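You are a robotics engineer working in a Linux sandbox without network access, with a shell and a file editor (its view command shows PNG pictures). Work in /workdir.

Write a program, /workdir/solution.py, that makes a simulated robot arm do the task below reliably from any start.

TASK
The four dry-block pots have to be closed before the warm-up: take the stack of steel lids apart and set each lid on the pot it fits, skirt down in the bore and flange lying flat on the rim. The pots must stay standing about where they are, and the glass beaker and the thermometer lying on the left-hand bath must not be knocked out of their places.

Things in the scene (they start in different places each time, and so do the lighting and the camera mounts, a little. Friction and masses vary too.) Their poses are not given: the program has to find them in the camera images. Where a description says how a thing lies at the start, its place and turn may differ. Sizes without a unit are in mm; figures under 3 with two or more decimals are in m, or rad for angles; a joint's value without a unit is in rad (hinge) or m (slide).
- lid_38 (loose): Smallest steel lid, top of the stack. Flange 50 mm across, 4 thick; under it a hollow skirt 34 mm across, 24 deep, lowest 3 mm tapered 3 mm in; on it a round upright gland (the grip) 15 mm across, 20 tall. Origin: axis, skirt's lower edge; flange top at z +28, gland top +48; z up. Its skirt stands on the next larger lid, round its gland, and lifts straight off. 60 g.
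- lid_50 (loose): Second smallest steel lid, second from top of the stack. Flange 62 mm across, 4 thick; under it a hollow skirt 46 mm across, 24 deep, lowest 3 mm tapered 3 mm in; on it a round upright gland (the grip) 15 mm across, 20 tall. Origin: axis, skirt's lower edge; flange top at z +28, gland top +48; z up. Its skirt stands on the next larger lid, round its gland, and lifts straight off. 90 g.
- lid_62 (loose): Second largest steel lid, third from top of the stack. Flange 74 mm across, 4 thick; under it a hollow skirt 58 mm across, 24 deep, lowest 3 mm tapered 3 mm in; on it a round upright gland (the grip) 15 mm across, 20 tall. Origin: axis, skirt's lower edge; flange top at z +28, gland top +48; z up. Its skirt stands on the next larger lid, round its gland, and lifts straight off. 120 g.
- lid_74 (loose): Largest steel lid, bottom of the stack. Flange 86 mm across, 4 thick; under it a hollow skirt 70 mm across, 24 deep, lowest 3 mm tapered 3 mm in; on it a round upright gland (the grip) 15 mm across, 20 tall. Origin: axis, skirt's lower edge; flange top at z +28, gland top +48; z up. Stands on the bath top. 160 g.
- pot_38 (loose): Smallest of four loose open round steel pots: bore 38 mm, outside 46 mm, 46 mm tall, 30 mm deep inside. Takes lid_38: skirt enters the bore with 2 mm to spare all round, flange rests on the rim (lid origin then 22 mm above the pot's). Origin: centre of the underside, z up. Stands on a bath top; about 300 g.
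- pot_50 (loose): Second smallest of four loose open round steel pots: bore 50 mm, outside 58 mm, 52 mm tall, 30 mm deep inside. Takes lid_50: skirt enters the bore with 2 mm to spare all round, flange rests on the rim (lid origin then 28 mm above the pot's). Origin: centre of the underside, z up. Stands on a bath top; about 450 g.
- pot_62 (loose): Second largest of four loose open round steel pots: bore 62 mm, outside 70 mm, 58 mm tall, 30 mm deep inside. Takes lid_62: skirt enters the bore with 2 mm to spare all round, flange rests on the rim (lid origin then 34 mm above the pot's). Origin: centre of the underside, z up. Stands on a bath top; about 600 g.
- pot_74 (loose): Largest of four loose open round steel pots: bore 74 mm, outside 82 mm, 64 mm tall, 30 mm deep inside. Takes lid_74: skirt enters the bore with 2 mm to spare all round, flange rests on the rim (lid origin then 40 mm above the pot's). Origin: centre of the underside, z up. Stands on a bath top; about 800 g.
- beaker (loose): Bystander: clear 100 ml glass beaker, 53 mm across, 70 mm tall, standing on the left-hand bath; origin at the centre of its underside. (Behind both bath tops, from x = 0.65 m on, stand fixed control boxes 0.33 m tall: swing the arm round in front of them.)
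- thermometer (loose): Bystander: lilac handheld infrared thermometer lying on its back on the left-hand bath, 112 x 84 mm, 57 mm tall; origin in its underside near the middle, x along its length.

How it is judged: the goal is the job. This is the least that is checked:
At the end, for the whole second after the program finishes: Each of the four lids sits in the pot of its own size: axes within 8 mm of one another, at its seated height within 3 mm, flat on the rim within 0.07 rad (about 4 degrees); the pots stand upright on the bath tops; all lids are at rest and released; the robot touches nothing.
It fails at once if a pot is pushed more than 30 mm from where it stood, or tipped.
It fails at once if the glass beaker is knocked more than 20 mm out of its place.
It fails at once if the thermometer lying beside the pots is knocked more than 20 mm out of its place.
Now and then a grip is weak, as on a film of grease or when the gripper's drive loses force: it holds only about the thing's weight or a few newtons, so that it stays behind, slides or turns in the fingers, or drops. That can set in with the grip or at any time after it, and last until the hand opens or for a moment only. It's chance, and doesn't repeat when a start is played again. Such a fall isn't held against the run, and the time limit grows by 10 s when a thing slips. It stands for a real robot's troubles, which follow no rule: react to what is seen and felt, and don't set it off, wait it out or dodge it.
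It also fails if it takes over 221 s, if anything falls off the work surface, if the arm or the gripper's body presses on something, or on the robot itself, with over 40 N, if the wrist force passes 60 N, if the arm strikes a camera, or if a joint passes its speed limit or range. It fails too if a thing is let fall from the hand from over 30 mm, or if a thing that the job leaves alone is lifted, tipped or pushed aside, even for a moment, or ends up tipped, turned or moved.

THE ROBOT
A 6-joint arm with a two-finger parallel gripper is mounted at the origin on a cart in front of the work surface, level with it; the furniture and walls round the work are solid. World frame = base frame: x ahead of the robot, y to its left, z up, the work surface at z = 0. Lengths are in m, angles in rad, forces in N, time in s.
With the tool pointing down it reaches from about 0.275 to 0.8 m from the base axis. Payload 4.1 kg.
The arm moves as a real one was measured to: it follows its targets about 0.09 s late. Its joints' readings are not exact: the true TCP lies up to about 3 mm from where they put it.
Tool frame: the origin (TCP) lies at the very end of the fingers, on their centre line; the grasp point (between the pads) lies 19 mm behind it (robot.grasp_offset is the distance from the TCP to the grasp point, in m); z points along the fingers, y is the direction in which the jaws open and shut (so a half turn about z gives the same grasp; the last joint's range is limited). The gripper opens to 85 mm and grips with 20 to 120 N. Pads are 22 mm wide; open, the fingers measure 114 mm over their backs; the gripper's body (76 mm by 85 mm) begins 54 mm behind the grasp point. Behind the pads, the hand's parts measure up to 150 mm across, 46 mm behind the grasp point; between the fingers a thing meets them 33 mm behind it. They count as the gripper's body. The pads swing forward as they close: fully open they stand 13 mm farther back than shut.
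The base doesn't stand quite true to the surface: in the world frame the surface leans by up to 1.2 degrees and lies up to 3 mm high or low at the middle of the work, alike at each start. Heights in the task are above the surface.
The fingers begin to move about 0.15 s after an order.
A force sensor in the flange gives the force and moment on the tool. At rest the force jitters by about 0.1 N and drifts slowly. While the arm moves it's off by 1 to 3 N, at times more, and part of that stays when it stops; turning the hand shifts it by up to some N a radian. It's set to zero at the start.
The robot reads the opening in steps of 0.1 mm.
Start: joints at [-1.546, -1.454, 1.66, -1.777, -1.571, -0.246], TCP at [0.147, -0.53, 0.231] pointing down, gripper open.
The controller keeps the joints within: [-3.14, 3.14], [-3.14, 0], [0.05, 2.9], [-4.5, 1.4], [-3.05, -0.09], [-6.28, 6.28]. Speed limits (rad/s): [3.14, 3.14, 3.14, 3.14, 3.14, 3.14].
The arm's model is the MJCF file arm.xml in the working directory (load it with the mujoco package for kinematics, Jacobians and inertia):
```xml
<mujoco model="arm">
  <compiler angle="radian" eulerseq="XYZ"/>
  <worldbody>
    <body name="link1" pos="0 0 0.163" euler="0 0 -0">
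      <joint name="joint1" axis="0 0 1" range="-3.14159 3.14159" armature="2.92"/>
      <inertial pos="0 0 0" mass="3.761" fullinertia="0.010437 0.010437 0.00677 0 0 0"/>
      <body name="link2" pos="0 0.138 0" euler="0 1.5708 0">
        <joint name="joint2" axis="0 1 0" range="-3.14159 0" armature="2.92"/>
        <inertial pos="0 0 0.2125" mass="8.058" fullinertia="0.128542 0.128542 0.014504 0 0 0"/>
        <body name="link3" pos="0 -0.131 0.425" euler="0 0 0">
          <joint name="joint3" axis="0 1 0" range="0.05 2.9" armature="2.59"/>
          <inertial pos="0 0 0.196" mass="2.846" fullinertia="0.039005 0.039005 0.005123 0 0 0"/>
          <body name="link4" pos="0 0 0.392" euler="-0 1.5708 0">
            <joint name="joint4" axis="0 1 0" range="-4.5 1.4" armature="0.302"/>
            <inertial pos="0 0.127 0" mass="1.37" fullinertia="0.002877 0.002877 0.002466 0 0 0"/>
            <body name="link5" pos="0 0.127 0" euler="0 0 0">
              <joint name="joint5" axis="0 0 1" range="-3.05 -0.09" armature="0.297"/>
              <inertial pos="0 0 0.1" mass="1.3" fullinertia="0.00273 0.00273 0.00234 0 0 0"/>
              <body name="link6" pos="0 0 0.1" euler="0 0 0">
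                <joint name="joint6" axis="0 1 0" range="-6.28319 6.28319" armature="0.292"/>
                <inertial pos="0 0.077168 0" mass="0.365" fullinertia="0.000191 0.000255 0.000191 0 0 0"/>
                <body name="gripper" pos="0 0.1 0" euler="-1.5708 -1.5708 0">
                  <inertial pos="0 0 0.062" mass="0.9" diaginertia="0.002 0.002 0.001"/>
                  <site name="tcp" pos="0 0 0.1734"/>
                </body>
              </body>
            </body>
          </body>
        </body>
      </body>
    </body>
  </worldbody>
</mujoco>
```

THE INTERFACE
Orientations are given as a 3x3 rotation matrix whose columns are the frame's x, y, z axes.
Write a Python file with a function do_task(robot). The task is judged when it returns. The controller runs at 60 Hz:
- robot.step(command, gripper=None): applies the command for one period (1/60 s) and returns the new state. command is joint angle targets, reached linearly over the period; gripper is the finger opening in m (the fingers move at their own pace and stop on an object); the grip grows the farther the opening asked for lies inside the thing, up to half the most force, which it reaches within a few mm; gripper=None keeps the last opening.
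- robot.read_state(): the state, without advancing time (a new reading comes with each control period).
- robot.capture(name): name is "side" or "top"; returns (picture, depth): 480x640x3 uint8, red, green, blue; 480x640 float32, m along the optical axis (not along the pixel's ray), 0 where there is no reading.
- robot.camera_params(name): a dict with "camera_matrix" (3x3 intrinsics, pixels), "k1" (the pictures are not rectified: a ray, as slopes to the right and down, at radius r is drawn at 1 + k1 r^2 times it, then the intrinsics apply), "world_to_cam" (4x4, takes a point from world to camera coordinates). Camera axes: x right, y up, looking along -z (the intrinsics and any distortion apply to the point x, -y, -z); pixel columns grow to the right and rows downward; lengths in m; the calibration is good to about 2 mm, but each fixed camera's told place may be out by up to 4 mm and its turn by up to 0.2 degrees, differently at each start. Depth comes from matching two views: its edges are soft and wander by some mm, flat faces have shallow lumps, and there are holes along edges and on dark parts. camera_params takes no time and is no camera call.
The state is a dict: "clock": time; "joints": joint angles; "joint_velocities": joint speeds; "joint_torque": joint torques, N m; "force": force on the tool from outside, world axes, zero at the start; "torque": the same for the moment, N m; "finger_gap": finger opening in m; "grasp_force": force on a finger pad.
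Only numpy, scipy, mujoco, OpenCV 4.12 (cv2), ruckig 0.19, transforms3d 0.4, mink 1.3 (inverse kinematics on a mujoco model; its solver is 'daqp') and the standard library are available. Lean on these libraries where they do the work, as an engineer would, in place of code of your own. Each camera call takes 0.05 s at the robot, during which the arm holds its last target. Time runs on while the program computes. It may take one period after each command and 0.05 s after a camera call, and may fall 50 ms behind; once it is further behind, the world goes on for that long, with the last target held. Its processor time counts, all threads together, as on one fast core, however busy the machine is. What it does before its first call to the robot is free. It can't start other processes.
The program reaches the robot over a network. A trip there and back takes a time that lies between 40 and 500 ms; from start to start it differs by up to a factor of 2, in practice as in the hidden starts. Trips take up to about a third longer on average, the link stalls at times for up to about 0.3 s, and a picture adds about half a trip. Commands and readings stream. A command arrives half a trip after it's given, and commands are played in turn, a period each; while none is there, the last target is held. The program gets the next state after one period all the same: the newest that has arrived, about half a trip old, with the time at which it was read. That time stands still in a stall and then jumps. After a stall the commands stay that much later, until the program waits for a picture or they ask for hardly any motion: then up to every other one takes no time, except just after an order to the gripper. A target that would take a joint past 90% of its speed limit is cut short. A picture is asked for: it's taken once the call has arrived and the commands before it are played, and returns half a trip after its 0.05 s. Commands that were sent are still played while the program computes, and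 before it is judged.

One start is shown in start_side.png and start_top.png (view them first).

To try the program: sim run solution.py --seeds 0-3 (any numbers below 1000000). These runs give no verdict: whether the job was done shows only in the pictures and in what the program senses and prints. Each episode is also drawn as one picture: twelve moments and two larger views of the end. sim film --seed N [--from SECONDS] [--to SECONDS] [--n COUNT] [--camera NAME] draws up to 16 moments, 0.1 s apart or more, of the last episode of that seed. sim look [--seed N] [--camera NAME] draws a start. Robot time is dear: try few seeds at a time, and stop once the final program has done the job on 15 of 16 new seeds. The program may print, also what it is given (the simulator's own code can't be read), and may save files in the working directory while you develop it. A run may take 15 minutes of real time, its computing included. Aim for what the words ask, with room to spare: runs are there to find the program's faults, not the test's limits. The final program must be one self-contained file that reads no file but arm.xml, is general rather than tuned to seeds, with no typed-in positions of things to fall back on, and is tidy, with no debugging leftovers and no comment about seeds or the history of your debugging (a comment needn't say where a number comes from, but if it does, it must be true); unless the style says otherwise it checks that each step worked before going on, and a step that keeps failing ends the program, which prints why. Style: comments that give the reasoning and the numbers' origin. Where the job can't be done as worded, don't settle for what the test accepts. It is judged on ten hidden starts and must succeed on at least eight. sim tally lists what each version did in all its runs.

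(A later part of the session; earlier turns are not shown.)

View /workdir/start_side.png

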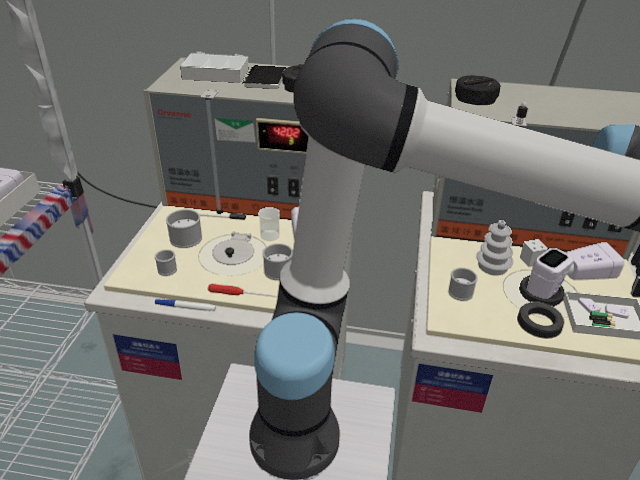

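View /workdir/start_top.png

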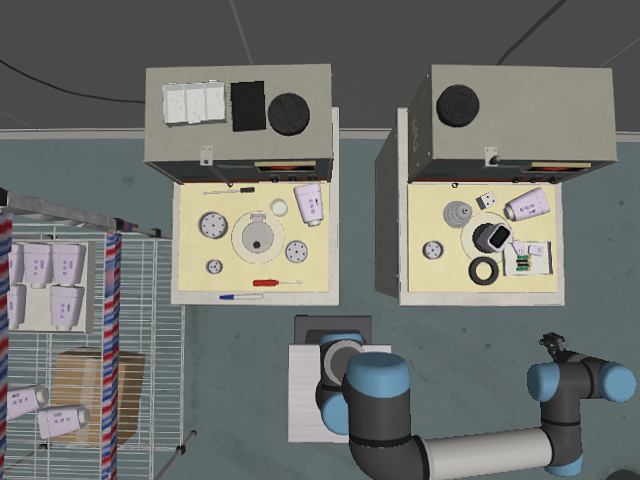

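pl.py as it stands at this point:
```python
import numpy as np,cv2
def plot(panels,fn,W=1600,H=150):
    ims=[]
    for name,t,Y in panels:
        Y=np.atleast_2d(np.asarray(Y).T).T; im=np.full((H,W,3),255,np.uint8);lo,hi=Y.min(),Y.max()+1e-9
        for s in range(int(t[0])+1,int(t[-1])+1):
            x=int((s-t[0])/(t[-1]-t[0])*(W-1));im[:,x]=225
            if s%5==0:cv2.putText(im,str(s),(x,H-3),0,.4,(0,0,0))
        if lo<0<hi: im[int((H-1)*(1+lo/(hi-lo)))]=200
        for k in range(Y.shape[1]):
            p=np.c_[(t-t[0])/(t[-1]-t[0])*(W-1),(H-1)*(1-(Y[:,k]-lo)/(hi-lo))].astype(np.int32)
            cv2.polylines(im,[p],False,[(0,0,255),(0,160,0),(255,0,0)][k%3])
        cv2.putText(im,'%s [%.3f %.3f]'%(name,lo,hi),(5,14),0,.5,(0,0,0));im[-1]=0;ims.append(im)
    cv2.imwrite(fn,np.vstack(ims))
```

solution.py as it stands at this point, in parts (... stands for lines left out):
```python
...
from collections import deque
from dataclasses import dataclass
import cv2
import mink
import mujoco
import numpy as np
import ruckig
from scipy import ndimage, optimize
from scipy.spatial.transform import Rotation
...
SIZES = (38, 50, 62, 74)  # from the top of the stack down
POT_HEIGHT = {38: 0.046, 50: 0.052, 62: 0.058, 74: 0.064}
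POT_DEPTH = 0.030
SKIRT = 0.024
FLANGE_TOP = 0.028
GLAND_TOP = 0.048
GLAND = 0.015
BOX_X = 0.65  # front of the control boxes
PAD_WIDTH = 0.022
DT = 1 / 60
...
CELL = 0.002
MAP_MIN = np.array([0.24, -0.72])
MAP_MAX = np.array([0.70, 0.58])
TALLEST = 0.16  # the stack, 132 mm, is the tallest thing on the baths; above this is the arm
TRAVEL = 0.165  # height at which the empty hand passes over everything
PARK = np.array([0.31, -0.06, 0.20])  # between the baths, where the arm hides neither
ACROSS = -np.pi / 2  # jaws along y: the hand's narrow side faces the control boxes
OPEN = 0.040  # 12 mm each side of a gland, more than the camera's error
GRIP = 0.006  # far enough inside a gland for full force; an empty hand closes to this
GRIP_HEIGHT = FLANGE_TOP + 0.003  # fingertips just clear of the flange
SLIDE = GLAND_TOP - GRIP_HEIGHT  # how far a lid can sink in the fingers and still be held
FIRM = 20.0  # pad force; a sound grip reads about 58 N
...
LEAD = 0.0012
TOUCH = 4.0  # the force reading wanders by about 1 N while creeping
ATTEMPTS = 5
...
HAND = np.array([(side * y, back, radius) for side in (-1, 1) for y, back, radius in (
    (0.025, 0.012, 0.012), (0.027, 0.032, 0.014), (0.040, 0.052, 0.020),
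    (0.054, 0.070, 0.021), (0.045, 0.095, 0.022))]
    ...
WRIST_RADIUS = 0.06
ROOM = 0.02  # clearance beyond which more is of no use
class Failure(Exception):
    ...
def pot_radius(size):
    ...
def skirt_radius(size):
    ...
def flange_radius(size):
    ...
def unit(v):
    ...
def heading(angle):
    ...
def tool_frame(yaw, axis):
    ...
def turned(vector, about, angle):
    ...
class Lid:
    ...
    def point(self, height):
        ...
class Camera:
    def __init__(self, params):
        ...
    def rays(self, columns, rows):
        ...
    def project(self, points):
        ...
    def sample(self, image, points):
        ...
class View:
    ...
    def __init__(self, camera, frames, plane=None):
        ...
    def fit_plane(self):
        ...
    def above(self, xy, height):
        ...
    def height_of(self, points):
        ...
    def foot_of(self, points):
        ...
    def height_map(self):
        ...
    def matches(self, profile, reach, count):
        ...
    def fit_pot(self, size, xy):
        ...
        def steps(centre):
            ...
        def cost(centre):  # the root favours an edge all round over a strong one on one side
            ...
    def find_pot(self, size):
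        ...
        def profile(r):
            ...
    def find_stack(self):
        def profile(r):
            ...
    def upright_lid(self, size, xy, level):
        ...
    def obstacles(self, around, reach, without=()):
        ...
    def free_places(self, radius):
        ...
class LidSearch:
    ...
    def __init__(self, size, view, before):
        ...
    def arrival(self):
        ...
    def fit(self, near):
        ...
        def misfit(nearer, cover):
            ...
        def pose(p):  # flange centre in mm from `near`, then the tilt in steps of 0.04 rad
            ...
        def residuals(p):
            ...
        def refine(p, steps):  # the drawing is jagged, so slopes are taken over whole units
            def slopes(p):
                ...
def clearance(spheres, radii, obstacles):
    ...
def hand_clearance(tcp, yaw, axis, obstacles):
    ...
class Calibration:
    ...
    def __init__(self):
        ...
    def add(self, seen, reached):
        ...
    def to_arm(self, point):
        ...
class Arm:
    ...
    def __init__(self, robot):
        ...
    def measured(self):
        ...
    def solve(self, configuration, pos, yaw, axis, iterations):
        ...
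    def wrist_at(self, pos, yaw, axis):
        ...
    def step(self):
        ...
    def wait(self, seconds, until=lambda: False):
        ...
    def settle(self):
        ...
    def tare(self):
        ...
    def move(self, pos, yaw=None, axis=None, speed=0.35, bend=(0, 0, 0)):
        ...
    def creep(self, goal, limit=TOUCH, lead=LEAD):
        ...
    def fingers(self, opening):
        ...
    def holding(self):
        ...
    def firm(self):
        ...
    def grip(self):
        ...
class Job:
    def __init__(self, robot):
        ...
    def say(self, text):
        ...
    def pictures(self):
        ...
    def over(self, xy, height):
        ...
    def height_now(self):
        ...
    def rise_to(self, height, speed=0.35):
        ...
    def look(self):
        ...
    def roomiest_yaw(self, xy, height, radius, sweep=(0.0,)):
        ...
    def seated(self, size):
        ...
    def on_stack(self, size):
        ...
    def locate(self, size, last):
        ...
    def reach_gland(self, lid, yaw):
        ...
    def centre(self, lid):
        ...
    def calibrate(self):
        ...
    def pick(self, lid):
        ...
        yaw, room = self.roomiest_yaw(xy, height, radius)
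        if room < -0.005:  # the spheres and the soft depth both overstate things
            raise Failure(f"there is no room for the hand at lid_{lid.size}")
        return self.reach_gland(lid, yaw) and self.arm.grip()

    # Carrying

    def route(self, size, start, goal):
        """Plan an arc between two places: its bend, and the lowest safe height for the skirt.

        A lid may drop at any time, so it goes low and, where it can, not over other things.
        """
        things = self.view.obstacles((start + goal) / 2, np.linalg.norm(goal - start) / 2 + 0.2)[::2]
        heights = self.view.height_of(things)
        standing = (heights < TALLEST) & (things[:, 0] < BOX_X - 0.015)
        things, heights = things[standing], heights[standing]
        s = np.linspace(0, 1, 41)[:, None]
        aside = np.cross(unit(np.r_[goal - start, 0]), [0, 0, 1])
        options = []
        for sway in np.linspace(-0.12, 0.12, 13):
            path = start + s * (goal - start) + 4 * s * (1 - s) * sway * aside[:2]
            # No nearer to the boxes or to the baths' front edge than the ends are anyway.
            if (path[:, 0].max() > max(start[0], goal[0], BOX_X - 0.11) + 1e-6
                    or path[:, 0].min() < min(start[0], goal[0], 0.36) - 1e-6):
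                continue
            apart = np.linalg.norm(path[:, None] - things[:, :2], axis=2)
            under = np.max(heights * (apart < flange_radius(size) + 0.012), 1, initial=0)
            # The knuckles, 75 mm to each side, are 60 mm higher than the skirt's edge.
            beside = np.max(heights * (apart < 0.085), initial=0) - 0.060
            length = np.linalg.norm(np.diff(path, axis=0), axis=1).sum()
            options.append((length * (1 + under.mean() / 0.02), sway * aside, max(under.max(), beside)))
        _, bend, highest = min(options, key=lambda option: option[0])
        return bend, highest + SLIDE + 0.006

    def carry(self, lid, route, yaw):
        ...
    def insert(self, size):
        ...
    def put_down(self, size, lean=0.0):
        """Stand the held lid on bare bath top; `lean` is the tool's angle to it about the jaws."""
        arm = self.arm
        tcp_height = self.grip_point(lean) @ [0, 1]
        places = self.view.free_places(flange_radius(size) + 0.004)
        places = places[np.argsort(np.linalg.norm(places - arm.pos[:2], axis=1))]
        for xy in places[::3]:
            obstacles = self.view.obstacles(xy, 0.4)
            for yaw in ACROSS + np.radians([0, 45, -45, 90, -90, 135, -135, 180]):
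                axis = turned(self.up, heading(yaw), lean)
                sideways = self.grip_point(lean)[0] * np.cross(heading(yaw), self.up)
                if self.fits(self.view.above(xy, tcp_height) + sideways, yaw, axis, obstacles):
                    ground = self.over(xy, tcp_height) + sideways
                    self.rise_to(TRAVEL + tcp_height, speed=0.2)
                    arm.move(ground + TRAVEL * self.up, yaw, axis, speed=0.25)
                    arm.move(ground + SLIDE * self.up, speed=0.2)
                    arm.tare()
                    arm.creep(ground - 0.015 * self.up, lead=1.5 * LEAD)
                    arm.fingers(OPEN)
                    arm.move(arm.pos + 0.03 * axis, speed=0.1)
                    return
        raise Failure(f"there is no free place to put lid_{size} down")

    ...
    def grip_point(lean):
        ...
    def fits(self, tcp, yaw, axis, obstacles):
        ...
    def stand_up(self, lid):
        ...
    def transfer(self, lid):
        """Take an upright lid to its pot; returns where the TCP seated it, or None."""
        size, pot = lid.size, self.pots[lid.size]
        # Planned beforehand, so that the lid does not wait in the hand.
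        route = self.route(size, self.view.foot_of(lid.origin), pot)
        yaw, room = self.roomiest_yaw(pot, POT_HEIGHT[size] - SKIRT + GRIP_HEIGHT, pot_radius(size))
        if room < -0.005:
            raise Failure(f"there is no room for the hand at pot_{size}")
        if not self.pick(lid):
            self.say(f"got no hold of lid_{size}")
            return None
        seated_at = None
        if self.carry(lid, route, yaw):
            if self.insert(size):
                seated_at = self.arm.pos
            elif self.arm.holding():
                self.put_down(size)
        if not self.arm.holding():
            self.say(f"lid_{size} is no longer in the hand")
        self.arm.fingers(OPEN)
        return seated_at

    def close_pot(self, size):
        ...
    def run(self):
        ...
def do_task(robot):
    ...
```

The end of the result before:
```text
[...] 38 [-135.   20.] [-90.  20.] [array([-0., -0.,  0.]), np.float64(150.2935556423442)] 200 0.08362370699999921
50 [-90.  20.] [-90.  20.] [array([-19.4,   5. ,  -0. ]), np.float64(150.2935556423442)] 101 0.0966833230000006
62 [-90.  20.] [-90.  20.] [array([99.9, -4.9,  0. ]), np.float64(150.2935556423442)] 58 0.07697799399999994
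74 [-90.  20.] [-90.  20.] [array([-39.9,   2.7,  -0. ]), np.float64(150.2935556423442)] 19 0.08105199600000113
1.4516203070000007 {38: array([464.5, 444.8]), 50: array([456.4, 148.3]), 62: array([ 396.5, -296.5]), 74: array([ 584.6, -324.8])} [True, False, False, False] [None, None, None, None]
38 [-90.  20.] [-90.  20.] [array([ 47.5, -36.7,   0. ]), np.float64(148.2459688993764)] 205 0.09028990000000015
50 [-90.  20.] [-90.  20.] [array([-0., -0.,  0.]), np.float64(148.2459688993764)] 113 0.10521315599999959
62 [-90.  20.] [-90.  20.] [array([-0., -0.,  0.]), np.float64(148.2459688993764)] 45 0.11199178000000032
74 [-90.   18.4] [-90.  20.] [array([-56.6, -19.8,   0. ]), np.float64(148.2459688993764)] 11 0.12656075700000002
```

```bash
cd /workdir; python - <<'E'
s=open('solution.py').read()
s=s.replace('''    def route(self, size, start, goal):
        """Plan an arc between two places: its bend, and the lowest safe height for the skirt.

        A lid may drop at any time, so it goes low and, where it can, not over other things.
        """
        things = self.view.obstacles((start + goal) / 2, np.linalg.norm(goal - start) / 2 + 0.2)[::2]
''','''    def route(self, lid):
        """Plan an arc from a lid to its pot: its bend, and the lowest safe height for the skirt.

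        A lid may drop at any time, so it goes low and, where it can, not over other things.
        """
        size, start, goal = lid.size, self.view.foot_of(lid.origin), self.pots[lid.size]
        things = self.view.obstacles((start + goal) / 2, np.linalg.norm(goal - start) / 2 + 0.2,
                                     [(start, flange_radius(size) + 0.008)])[::2]
''')
s=s.replace('''        return bend, highest + SLIDE + 0.006
''','''        # The lid hides what it stands round or in: the next gland of the stack, or a pot.
        hidden = self.view.height_of(lid.origin) + (GLAND_TOP - FLANGE_TOP if lid.on_stack else POT_DEPTH)
        return bend, max(highest, hidden, POT_HEIGHT[size]) + SLIDE + 0.006
''')
s=s.replace("route = self.route(size, self.view.foot_of(lid.origin), pot)","route = self.route(lid)")
s=s.replace("free_places(flange_radius(size) + 0.004)","free_places(flange_radius(size))")
open('solution.py','w').write(s)
E
cat > dev.py <<'E'
import sys; sys.path.insert(0,'/workdir')
import solution as S, pickle, os, numpy as np
class Spy:
    def __init__(s,r): s.r=r; s.log=[]; s.shots=[]; s.grasp_offset=r.grasp_offset
    def camera_params(s,n): return s.r.camera_params(n)
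    def read_state(s): return s.r.read_state()
    def capture(s,n):
        c=s.r.capture(n); s.shots.append(c); return c
    def step(s,q,g=None):
        st=s.r.step(q,g); s.log.append(np.r_[st['clock'],q,st['joints'],st['force'],st['torque'],st['finger_gap'],st['grasp_force'],g]); return st
add=S.Calibration.add
def add2(self,seen,reached):
    print('   calib at',seen.round(3),'residual',(1e3*(reached-self.to_arm(seen))).round(1),'rise',round(self.rise*1e3,1)); add(self,seen,reached)
S.Calibration.add=add2
def do_task(robot):
    r=Spy(robot); name='data/r_%d.pkl'%os.getpid(); print(name)
    try: S.do_task(r)
    finally: pickle.dump((np.array(r.log),r.shots,robot.camera_params('top')),open(name,'wb'))
E
time sim run dev.py --seeds 0-3
```

```text
seed 0: ran (114.08 s, 0.17 s of it while the program computed)
  peaks (forces smoothed over 0.04 s; joint_speed as a share of its limit): {'wrist_N': 16.8, 'joint_speed': 0.57}
  printed:
    data/r_1172.pkl
       calib at [ 0.398 -0.264  0.118] residual [-1.7 -3.3 -0. ] rise -5.5
      17.8 s  camera to arm: [-1.7 -3.3 -5.5] mm
       calib at [ 0.471 -0.353  0.057] residual [0.2 0.  1. ] rise -5.4
      40.7 s  lid_38 is seated
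       calib at [0.56  0.363 0.063] residual [-0.3  2.8  1.2] rise -5.2
      64.6 s  lid_50 is seated
       calib at [0.416 0.112 0.068] residual [-0.   0.3  0.4] rise -4.9
      87.7 s  lid_62 is seated
       calib at [0.445 0.439 0.074] residual [-0.8  0.7  0.6] rise -4.8
     112.0 s  lid_74 is seated
     112.0 s  all four pots are closed
seed 1: ran (110.15 s, 0.21 s of it while the program computed)
  peaks (forces smoothed over 0.04 s; joint_speed as a share of its limit): {'wrist_N': 14.48, 'joint_speed': 0.65}
  printed:
    data/r_1174.pkl
       calib at [ 0.503 -0.265  0.116] residual [ 3.3 -6.7  0. ] rise -1.5
      16.4 s  camera to arm: [ 3.3 -6.7 -1.4] mm
       calib at [0.426 0.154 0.053] residual [ 0.8  1.  -0.7] rise -1.5
      38.9 s  lid_38 is seated
       calib at [0.562 0.339 0.061] residual [ 1.   0.8 -2.9] rise -1.3
      63.5 s  lid_50 is seated
       calib at [ 0.386 -0.306  0.064] residual [ 0. -1. -0.] rise -0.9
      84.2 s  lid_62 is seated
       calib at [0.476 0.424 0.072] residual [-0.2  0.8 -1.4] rise -0.7
     108.1 s  lid_74 is seated
     108.1 s  all four pots are closed
seed 2: ran (118.16 s, 0.3 s of it while the program computed)
  peaks (forces smoothed over 0.04 s; joint_speed as a share of its limit): {'wrist_N': 15.97, 'joint_speed': 0.62}
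  printed:
    data/r_1176.pkl
       calib at [0.435 0.141 0.113] residual [-2.2 -1.7 -0. ] rise -0.2
      16.7 s  camera to arm: [-2.2 -1.7 -0.2] mm
       calib at [0.358 0.287 0.049] residual [ 0.2 -0.5  0.4] rise -0.2
      39.2 s  lid_38 is seated
       calib at [ 0.591 -0.352  0.059] residual [-1.5 -0.8  1.8] rise 0.1
      62.5 s  lid_50 is seated
      70.0 s  lid_62 is no longer in the hand
       calib at [0.462 0.42  0.063] residual [ 0.2 -0.2  0.1] rise 0.4
      94.9 s  lid_62 is seated
       calib at [ 0.476 -0.283  0.069] residual [-1.  -0.3  1.2] rise 0.6
     116.2 s  lid_74 is seated
     116.2 s  all four pots are closed
seed 3: ran (117.63 s, 0.27 s of it while the program computed)
  peaks (forces smoothed over 0.04 s; joint_speed as a share of its limit): {'wrist_N': 16.83, 'joint_speed': 0.62}
  printed:
    data/r_1177.pkl
       calib at [0.361 0.303 0.111] residual [1.3 3.  0. ] rise -0.2
      18.2 s  camera to arm: [ 1.3  3.  -0.2] mm
       calib at [0.463 0.445 0.05 ] residual [ 0.5 -0.2  1.8] rise -0.2
      42.0 s  lid_38 is seated
       calib at [0.456 0.149 0.057] residual [-0.5 -0.5  0.8] rise 0.2
      65.2 s  lid_50 is seated
       calib at [ 0.398 -0.296  0.064] residual [-2.  -0.3 -0.5] rise 0.4
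      90.1 s  lid_62 is seated
       calib at [ 0.585 -0.324  0.072] residual [-0.8 -0.5  0.6] rise 0.6
     115.5 s  lid_74 is seated
     115.5 s  all four pots are closed
seed 0 drawn, picture: /workdir/pics/film_10_0.png
seed 1 drawn, picture: /workdir/pics/film_10_1.png
seed 2 drawn, picture: /workdir/pics/film_10_2.png
seed 3 drawn, picture: /workdir/pics/film_10_3.png
4 run

real	7m15.725s
user	0m0.063s
sys	0m0.013s
```

View /workdir/pics/film_10_2.png

```bash
cd /workdir; cat > t4.py <<'E'
import pickle,sys,numpy as np,mujoco,cv2
from pl import plot
m=mujoco.MjModel.from_xml_path('arm.xml');d=mujoco.MjData(m)
def fk(q): d.qpos[:]=q;mujoco.mj_kinematics(m,d);return d.site_xpos[0].copy()
L,shots,p=pickle.load(open(sys.argv[1],'rb'))
if len(sys.argv)>2: L=L[(L[:,0]>float(sys.argv[2]))&(L[:,0]<float(sys.argv[3]))]
t=L[:,0];X=np.array([fk(q) for q in L[:,7:13]])
plot([('xy',t,X[:,:2]),('z',t,X[:,2]),('Fz',t,L[:,15]),('Fxy',t,L[:,13:15]),('gap',t,np.c_[L[:,[19,21]],L[:,20]/1000]),('q345',t,L[:,10:13])],'a.png')
ims=[cv2.resize(s[0][165:320,160:580,::-1],None,fx=1.9,fy=1.9,interpolation=cv2.INTER_CUBIC) for s in shots[::2]]
if len(ims)%2: ims.append(ims[0]*0)
cv2.imwrite('b.png',np.vstack([np.hstack(ims[i:i+2]) for i in range(0,len(ims),2)]))
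E
python t4.py data/r_1176.pkl
```

View /workdir/a.png

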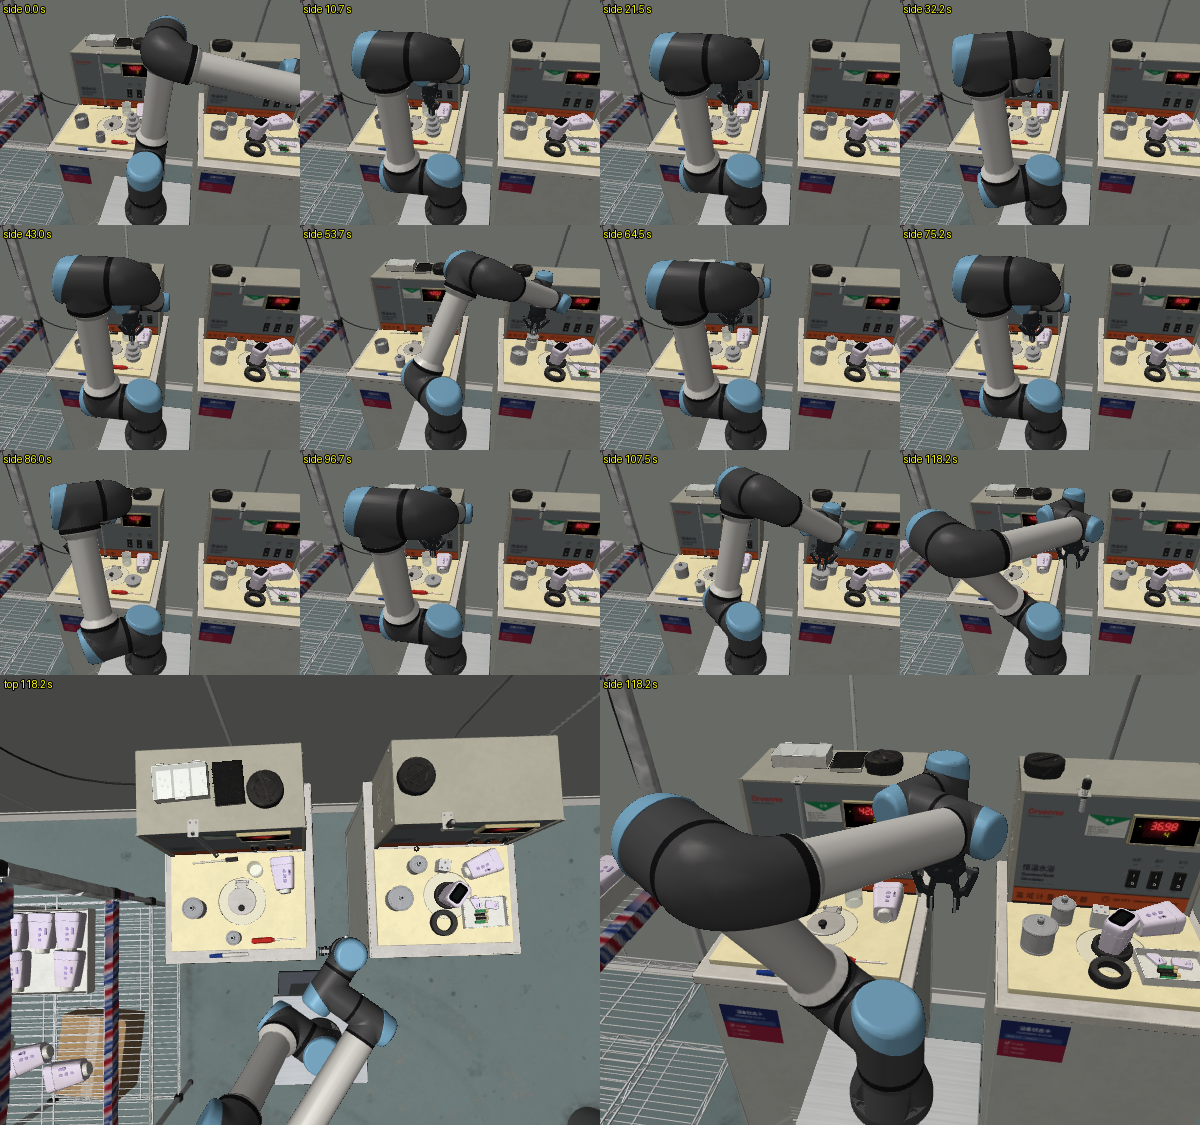

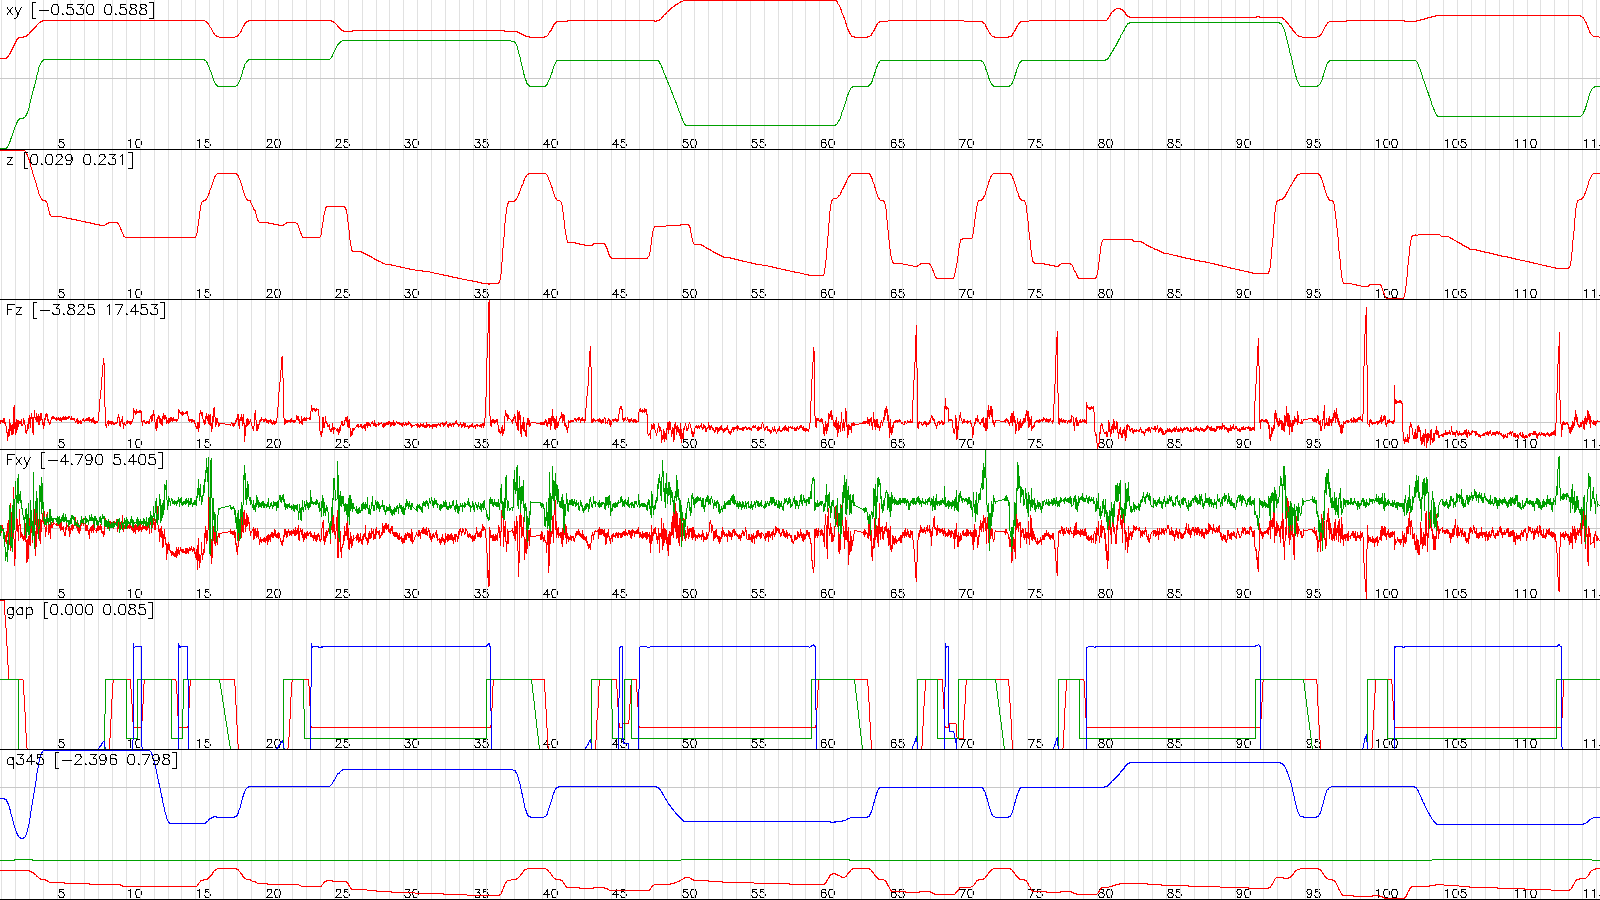

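```bash
cd /workdir; cat > drop.py <<'E'
import sys; sys.path.insert(0,'/workdir')
import dev, solution as S, numpy as np, os
rng=np.random.default_rng(os.getpid())
carry=S.Job.carry; step=S.Arm.step; done=set(); plan={}
def carry2(self,lid,route,yaw):
    if lid.size not in done and len(done)<3:
        done.add(lid.size); a=lid.origin[:2]; b=self.pots[lid.size]
        while True:
            s=rng.uniform(.1,.95); y=a[1]+s*(b[1]-a[1])
            if y>.17 or y<-.27 or (y>.1 and b[1]>a[1]) or rng.random()<.01: break
        plan.update(a=self.arm.pos[:2].copy(),d=s*np.linalg.norm(b-a),n=0)
    return carry(self,lid,route,yaw)
def step2(self):
    if plan and (plan['n'] or np.linalg.norm(self.pos[:2]-plan['a'])>plan['d']-.04):
        if not plan['n']: print('   DROP at',self.state['clock'],self.pos.round(3))
        plan['n']+=1; self.opening=.018
        if plan['n']>20: plan.clear(); self.opening=S.GRIP
    step(self)
S.Job.carry=carry2; S.Arm.step=step2
def do_task(robot): dev.do_task(robot)
E
time sim run drop.py --seeds 4-7
```

```text
seed 4: ran (35.08 s, 0.74 s of it while the program computed)
  peaks (forces smoothed over 0.04 s; joint_speed as a share of its limit): {'wrist_N': 8.55, 'joint_speed': 0.56}
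  printed:
    data/r_1314.pkl
       calib at [ 0.375 -0.329  0.112] residual [ 4.  -6.3  0.1] rise -0.2
      17.8 s  camera to arm: [ 4.  -6.3 -0.1] mm
       DROP at 27.35 [0.362 0.235 0.155]
      29.4 s  lid_38 is no longer in the hand
      32.6 s  lid_38 lies at [0.411 0.245], 34 mm up, tilted 128 degrees (misfit 0.17)
    Stopped: lid_38 lies upside down, with its gland out of reach
seed 5: ran (51.38 s, 1.04 s of it while the program computed)
  peaks (forces smoothed over 0.04 s; joint_speed as a share of its limit): {'wrist_N': 16.61, 'joint_speed': 0.56}
  printed:
    data/r_1312.pkl
       calib at [0.443 0.425 0.112] residual [-0.  -0.2  0. ] rise 0.1
      20.4 s  camera to arm: [-0.  -0.2  0.1] mm
       DROP at 30.2167 [0.409 0.271 0.155]
      32.5 s  lid_38 is no longer in the hand
      35.3 s  lid_38 lies at [0.384 0.077], 2 mm up, tilted 29 degrees (misfit 0.24)
      48.6 s  lid_38 lies at [0.41  0.073], 34 mm up, tilted 133 degrees (misfit 0.44)
    Stopped: lid_38 lies upside down, with its gland out of reach
seed 6: ran (203.47 s, 2.32 s of it while the program computed)
  peaks (forces smoothed over 0.04 s; joint_speed as a share of its limit): {'wrist_N': 19.06, 'joint_speed': 0.65}
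  printed:
    data/r_1315.pkl
       calib at [0.409 0.114 0.114] residual [1.  0.2 0. ] rise -1.9
      19.9 s  camera to arm: [ 1.   0.2 -1.9] mm
       DROP at 29.975 [ 0.384 -0.178  0.156]
      32.0 s  lid_38 is no longer in the hand
      35.1 s  lid_38 lies at [ 0.401 -0.235], 1 mm up, tilted 10 degrees (misfit 0.13)
      56.0 s  lid_38 lies at [ 0.356 -0.279], -1 mm up, tilted 2 degrees (misfit 0.12)
      85.0 s  lid_38 is seated
       DROP at 94.175 [0.406 0.206 0.127]
      95.2 s  lid_50 is no longer in the hand
      99.0 s  lid_50 lies at [0.399 0.271], 0 mm up, tilted 4 degrees (misfit 0.11)
     129.0 s  lid_50 is seated
       DROP at 139.525 [ 0.529 -0.258  0.112]
     140.8 s  lid_62 is no longer in the hand
     144.0 s  lid_62 lies at [ 0.523 -0.294], 34 mm up, tilted 4 degrees (misfit 0.13)
     173.7 s  lid_62 is seated
       calib at [0.538 0.431 0.071] residual [1.5 0.  1.6] rise -1.2
     201.0 s  lid_74 is seated
     201.0 s  all four pots are closed
seed 7: ran (33.82 s, 0.7 s of it while the program computed)
  peaks (forces smoothed over 0.04 s; joint_speed as a share of its limit): {'wrist_N': 7.55, 'joint_speed': 0.58}
  printed:
    data/r_1320.pkl
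       calib at [0.392 0.436 0.107] residual [ 3.9 -0.2  0.1] rise 4.6
      18.1 s  camera to arm: [ 3.9 -0.2  4.7] mm
       DROP at 27.15 [0.384 0.381 0.155]
      28.4 s  lid_38 is no longer in the hand
      31.1 s  lid_38 lies at [0.493 0.329], 36 mm up, tilted 130 degrees (misfit 0.17)
    Stopped: lid_38 lies upside down, with its gland out of reach
seed 4 drawn, picture: /workdir/pics/film_14_4.png
seed 5 drawn, picture: /workdir/pics/film_14_5.png
seed 6 drawn, picture: /workdir/pics/film_14_6.png
seed 7 drawn, picture: /workdir/pics/film_14_7.png
4 run

real	12m59.063s
user	0m0.067s
sys	0m0.015s
```

```bash
cd /workdir; cat > t5.py <<'E'
import pickle,sys,numpy as np,cv2
ims=[]
for a in sys.argv[1:]:
    f,k=a.split(':');L,shots,p=pickle.load(open('data/r_%s.pkl'%f,'rb'))
    ims.append(cv2.resize(shots[int(k)*2][0][175:315,160:490,::-1],None,fx=2.5,fy=2.5,interpolation=cv2.INTER_CUBIC))
if len(ims)%2: ims.append(ims[0]*0)
cv2.imwrite('b.png',np.vstack([np.hstack(ims[i:i+2]) for i in range(0,len(ims),2)]))
E
python t5.py 1314:2 1320:2 1312:2 1312:3 1315:2 1315:7;  sim film --seed 7 --from 27 --to 28.6 --n 16
```

View /workdir/b.png

```text
picture: /workdir/pics/part_0_7.png
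```

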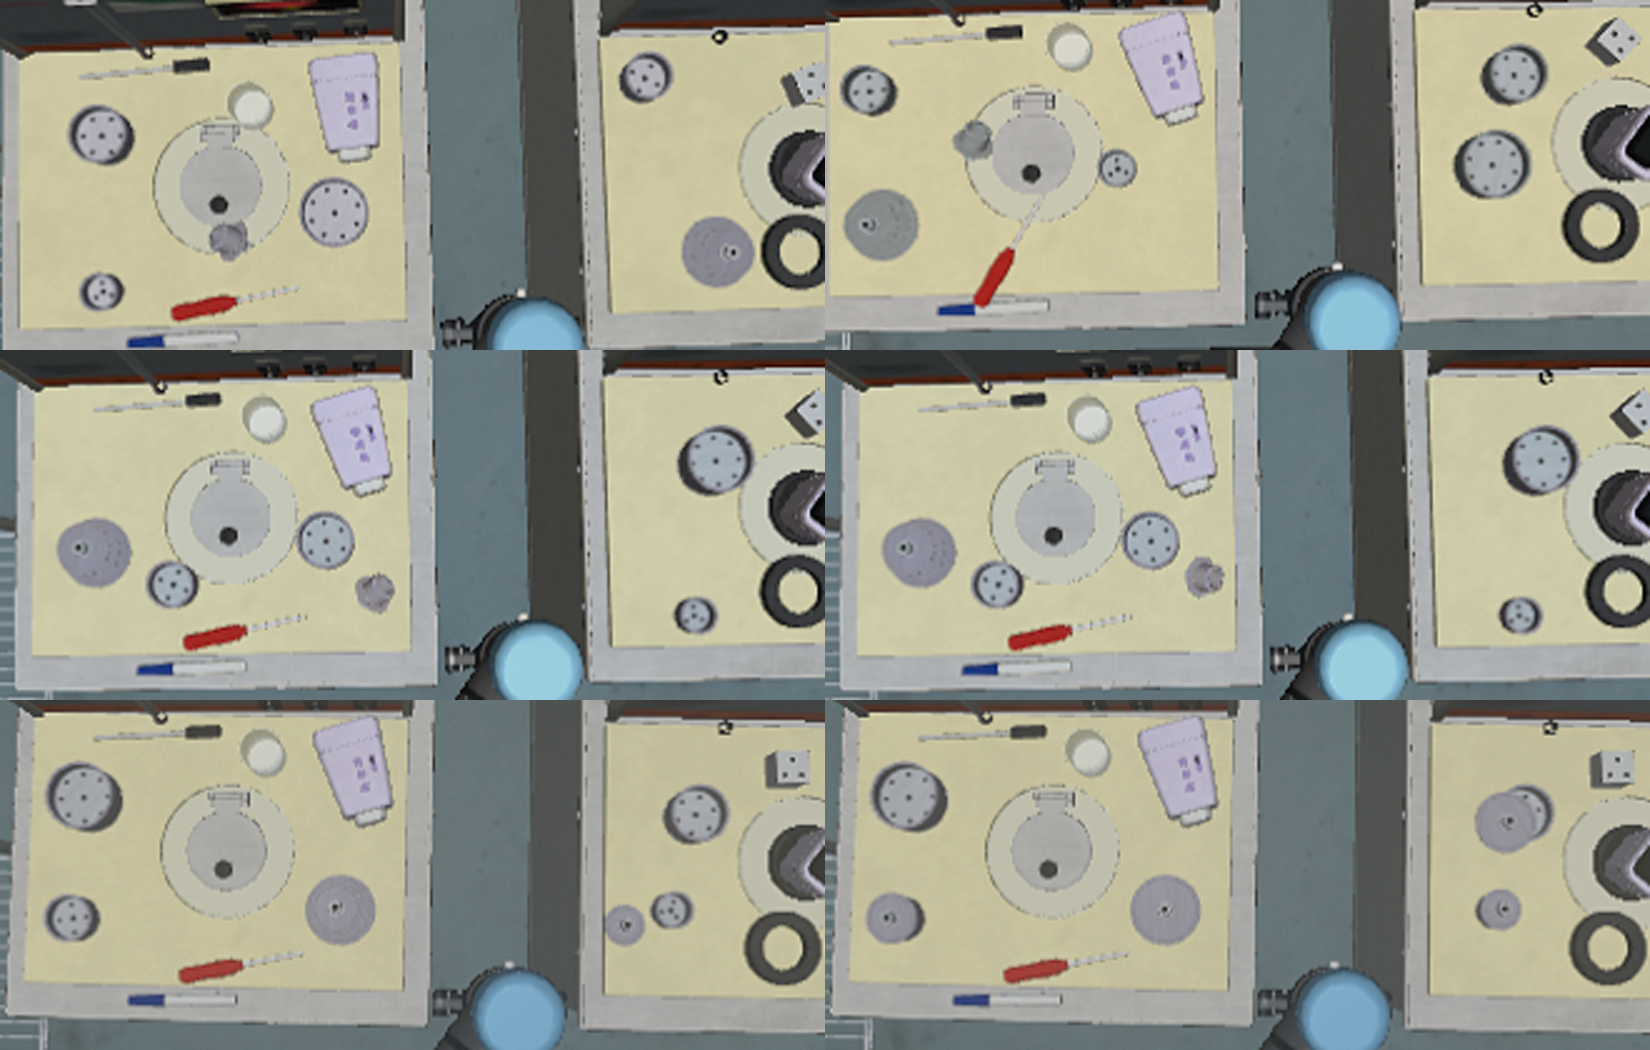

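```bash
cd /workdir; cat > t6.py <<'E'
import pickle,sys,numpy as np,cv2,time,solution as S
cases=[('1314',2,38),('1320',2,38),('1312',2,38),('1312',3,38),('1315',2,38),('1315',3,38),('1315',5,50),('1315',7,62)]
if len(sys.argv)>1: cases=[(a.split(':')[0],int(a.split(':')[1]),int(a.split(':')[2])) for a in sys.argv[1:]]
cols=[]
for f,k,size in cases:
    L,shots,p=pickle.load(open('data/r_%s.pkl'%f,'rb'));cam=S.Camera(p);v0=S.View(cam,shots[:2])
    b=S.View(cam,shots[2*k-2:2*k],v0.plane);v=S.View(cam,shots[2*k:2*k+2],v0.plane)
    s=S.LidSearch(size,v,b);near=s.arrival();t=time.process_time();lid,c=s.fit(near)
    print(f,k,v.foot_of(lid.point(.028)).round(4),round(v.height_of(lid.origin)*1e3,1),'tilt',np.degrees(np.arccos(lid.axis@v.normal)).round(),'az',np.degrees(np.arctan2(lid.axis[1],lid.axis[0])).round(),round(c,3),round(time.process_time()-t,1))
    u,w=cam.project(near).astype(int)-18;Z=6
    r=lambda a:cv2.resize(np.clip(a[w:w+36,u:u+36],0,255).astype(np.uint8),None,fx=Z,fy=Z,interpolation=cv2.INTER_NEAREST)
    A=r((shots[2*k][0][...,::-1]-70.)*1.7);B=cv2.applyColorMap(r((v.height+.005)/.07*255),cv2.COLORMAP_TURBO);C=A.copy();D=r(np.dstack([v.yellow*3+60]*3))
    e1=S.unit(np.cross(lid.axis,[1,.1,0]));e2=np.cross(lid.axis,e1);a=np.linspace(0,6.283,40)[:,None]
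    for R,z,col in ((S.skirt_radius(size),0,(255,0,0)),(S.flange_radius(size),.026,(0,0,255)),(.0075,.048,(0,160,0))):
        P=(cam.project(lid.point(z)+R*(np.cos(a)*e1+np.sin(a)*e2))-[u,w]+.5)*Z
        for I in (C,D): cv2.polylines(I,[P.astype(np.int32)],True,col)
    cols.append(np.vstack([A,C,B,D]))
cv2.imwrite('b.png',np.hstack(cols))
E
python t6.py
```

View /workdir/b.png

```text
1314 2 [0.4108 0.2451] 34.0 tilt 128.0 az -113.0 0.168 1.8
1320 2 [0.4927 0.3294] 35.9 tilt 130.0 az 150.0 0.174 1.2
1312 2 [0.3844 0.0771] 2.4 tilt 29.0 az -120.0 0.235 1.1
1312 3 [0.4101 0.0731] 33.7 tilt 133.0 az -33.0 0.44 1.1
1315 2 [ 0.4006 -0.2348] 0.7 tilt 10.0 az 42.0 0.129 1.2
1315 3 [ 0.3561 -0.2792] -0.6 tilt 2.0 az -77.0 0.12 1.4
1315 5 [0.3987 0.2706] 0.0 tilt 4.0 az 12.0 0.107 1.5
1315 7 [ 0.5233 -0.2936] 33.8 tilt 4.0 az 126.0 0.133 1.8
```

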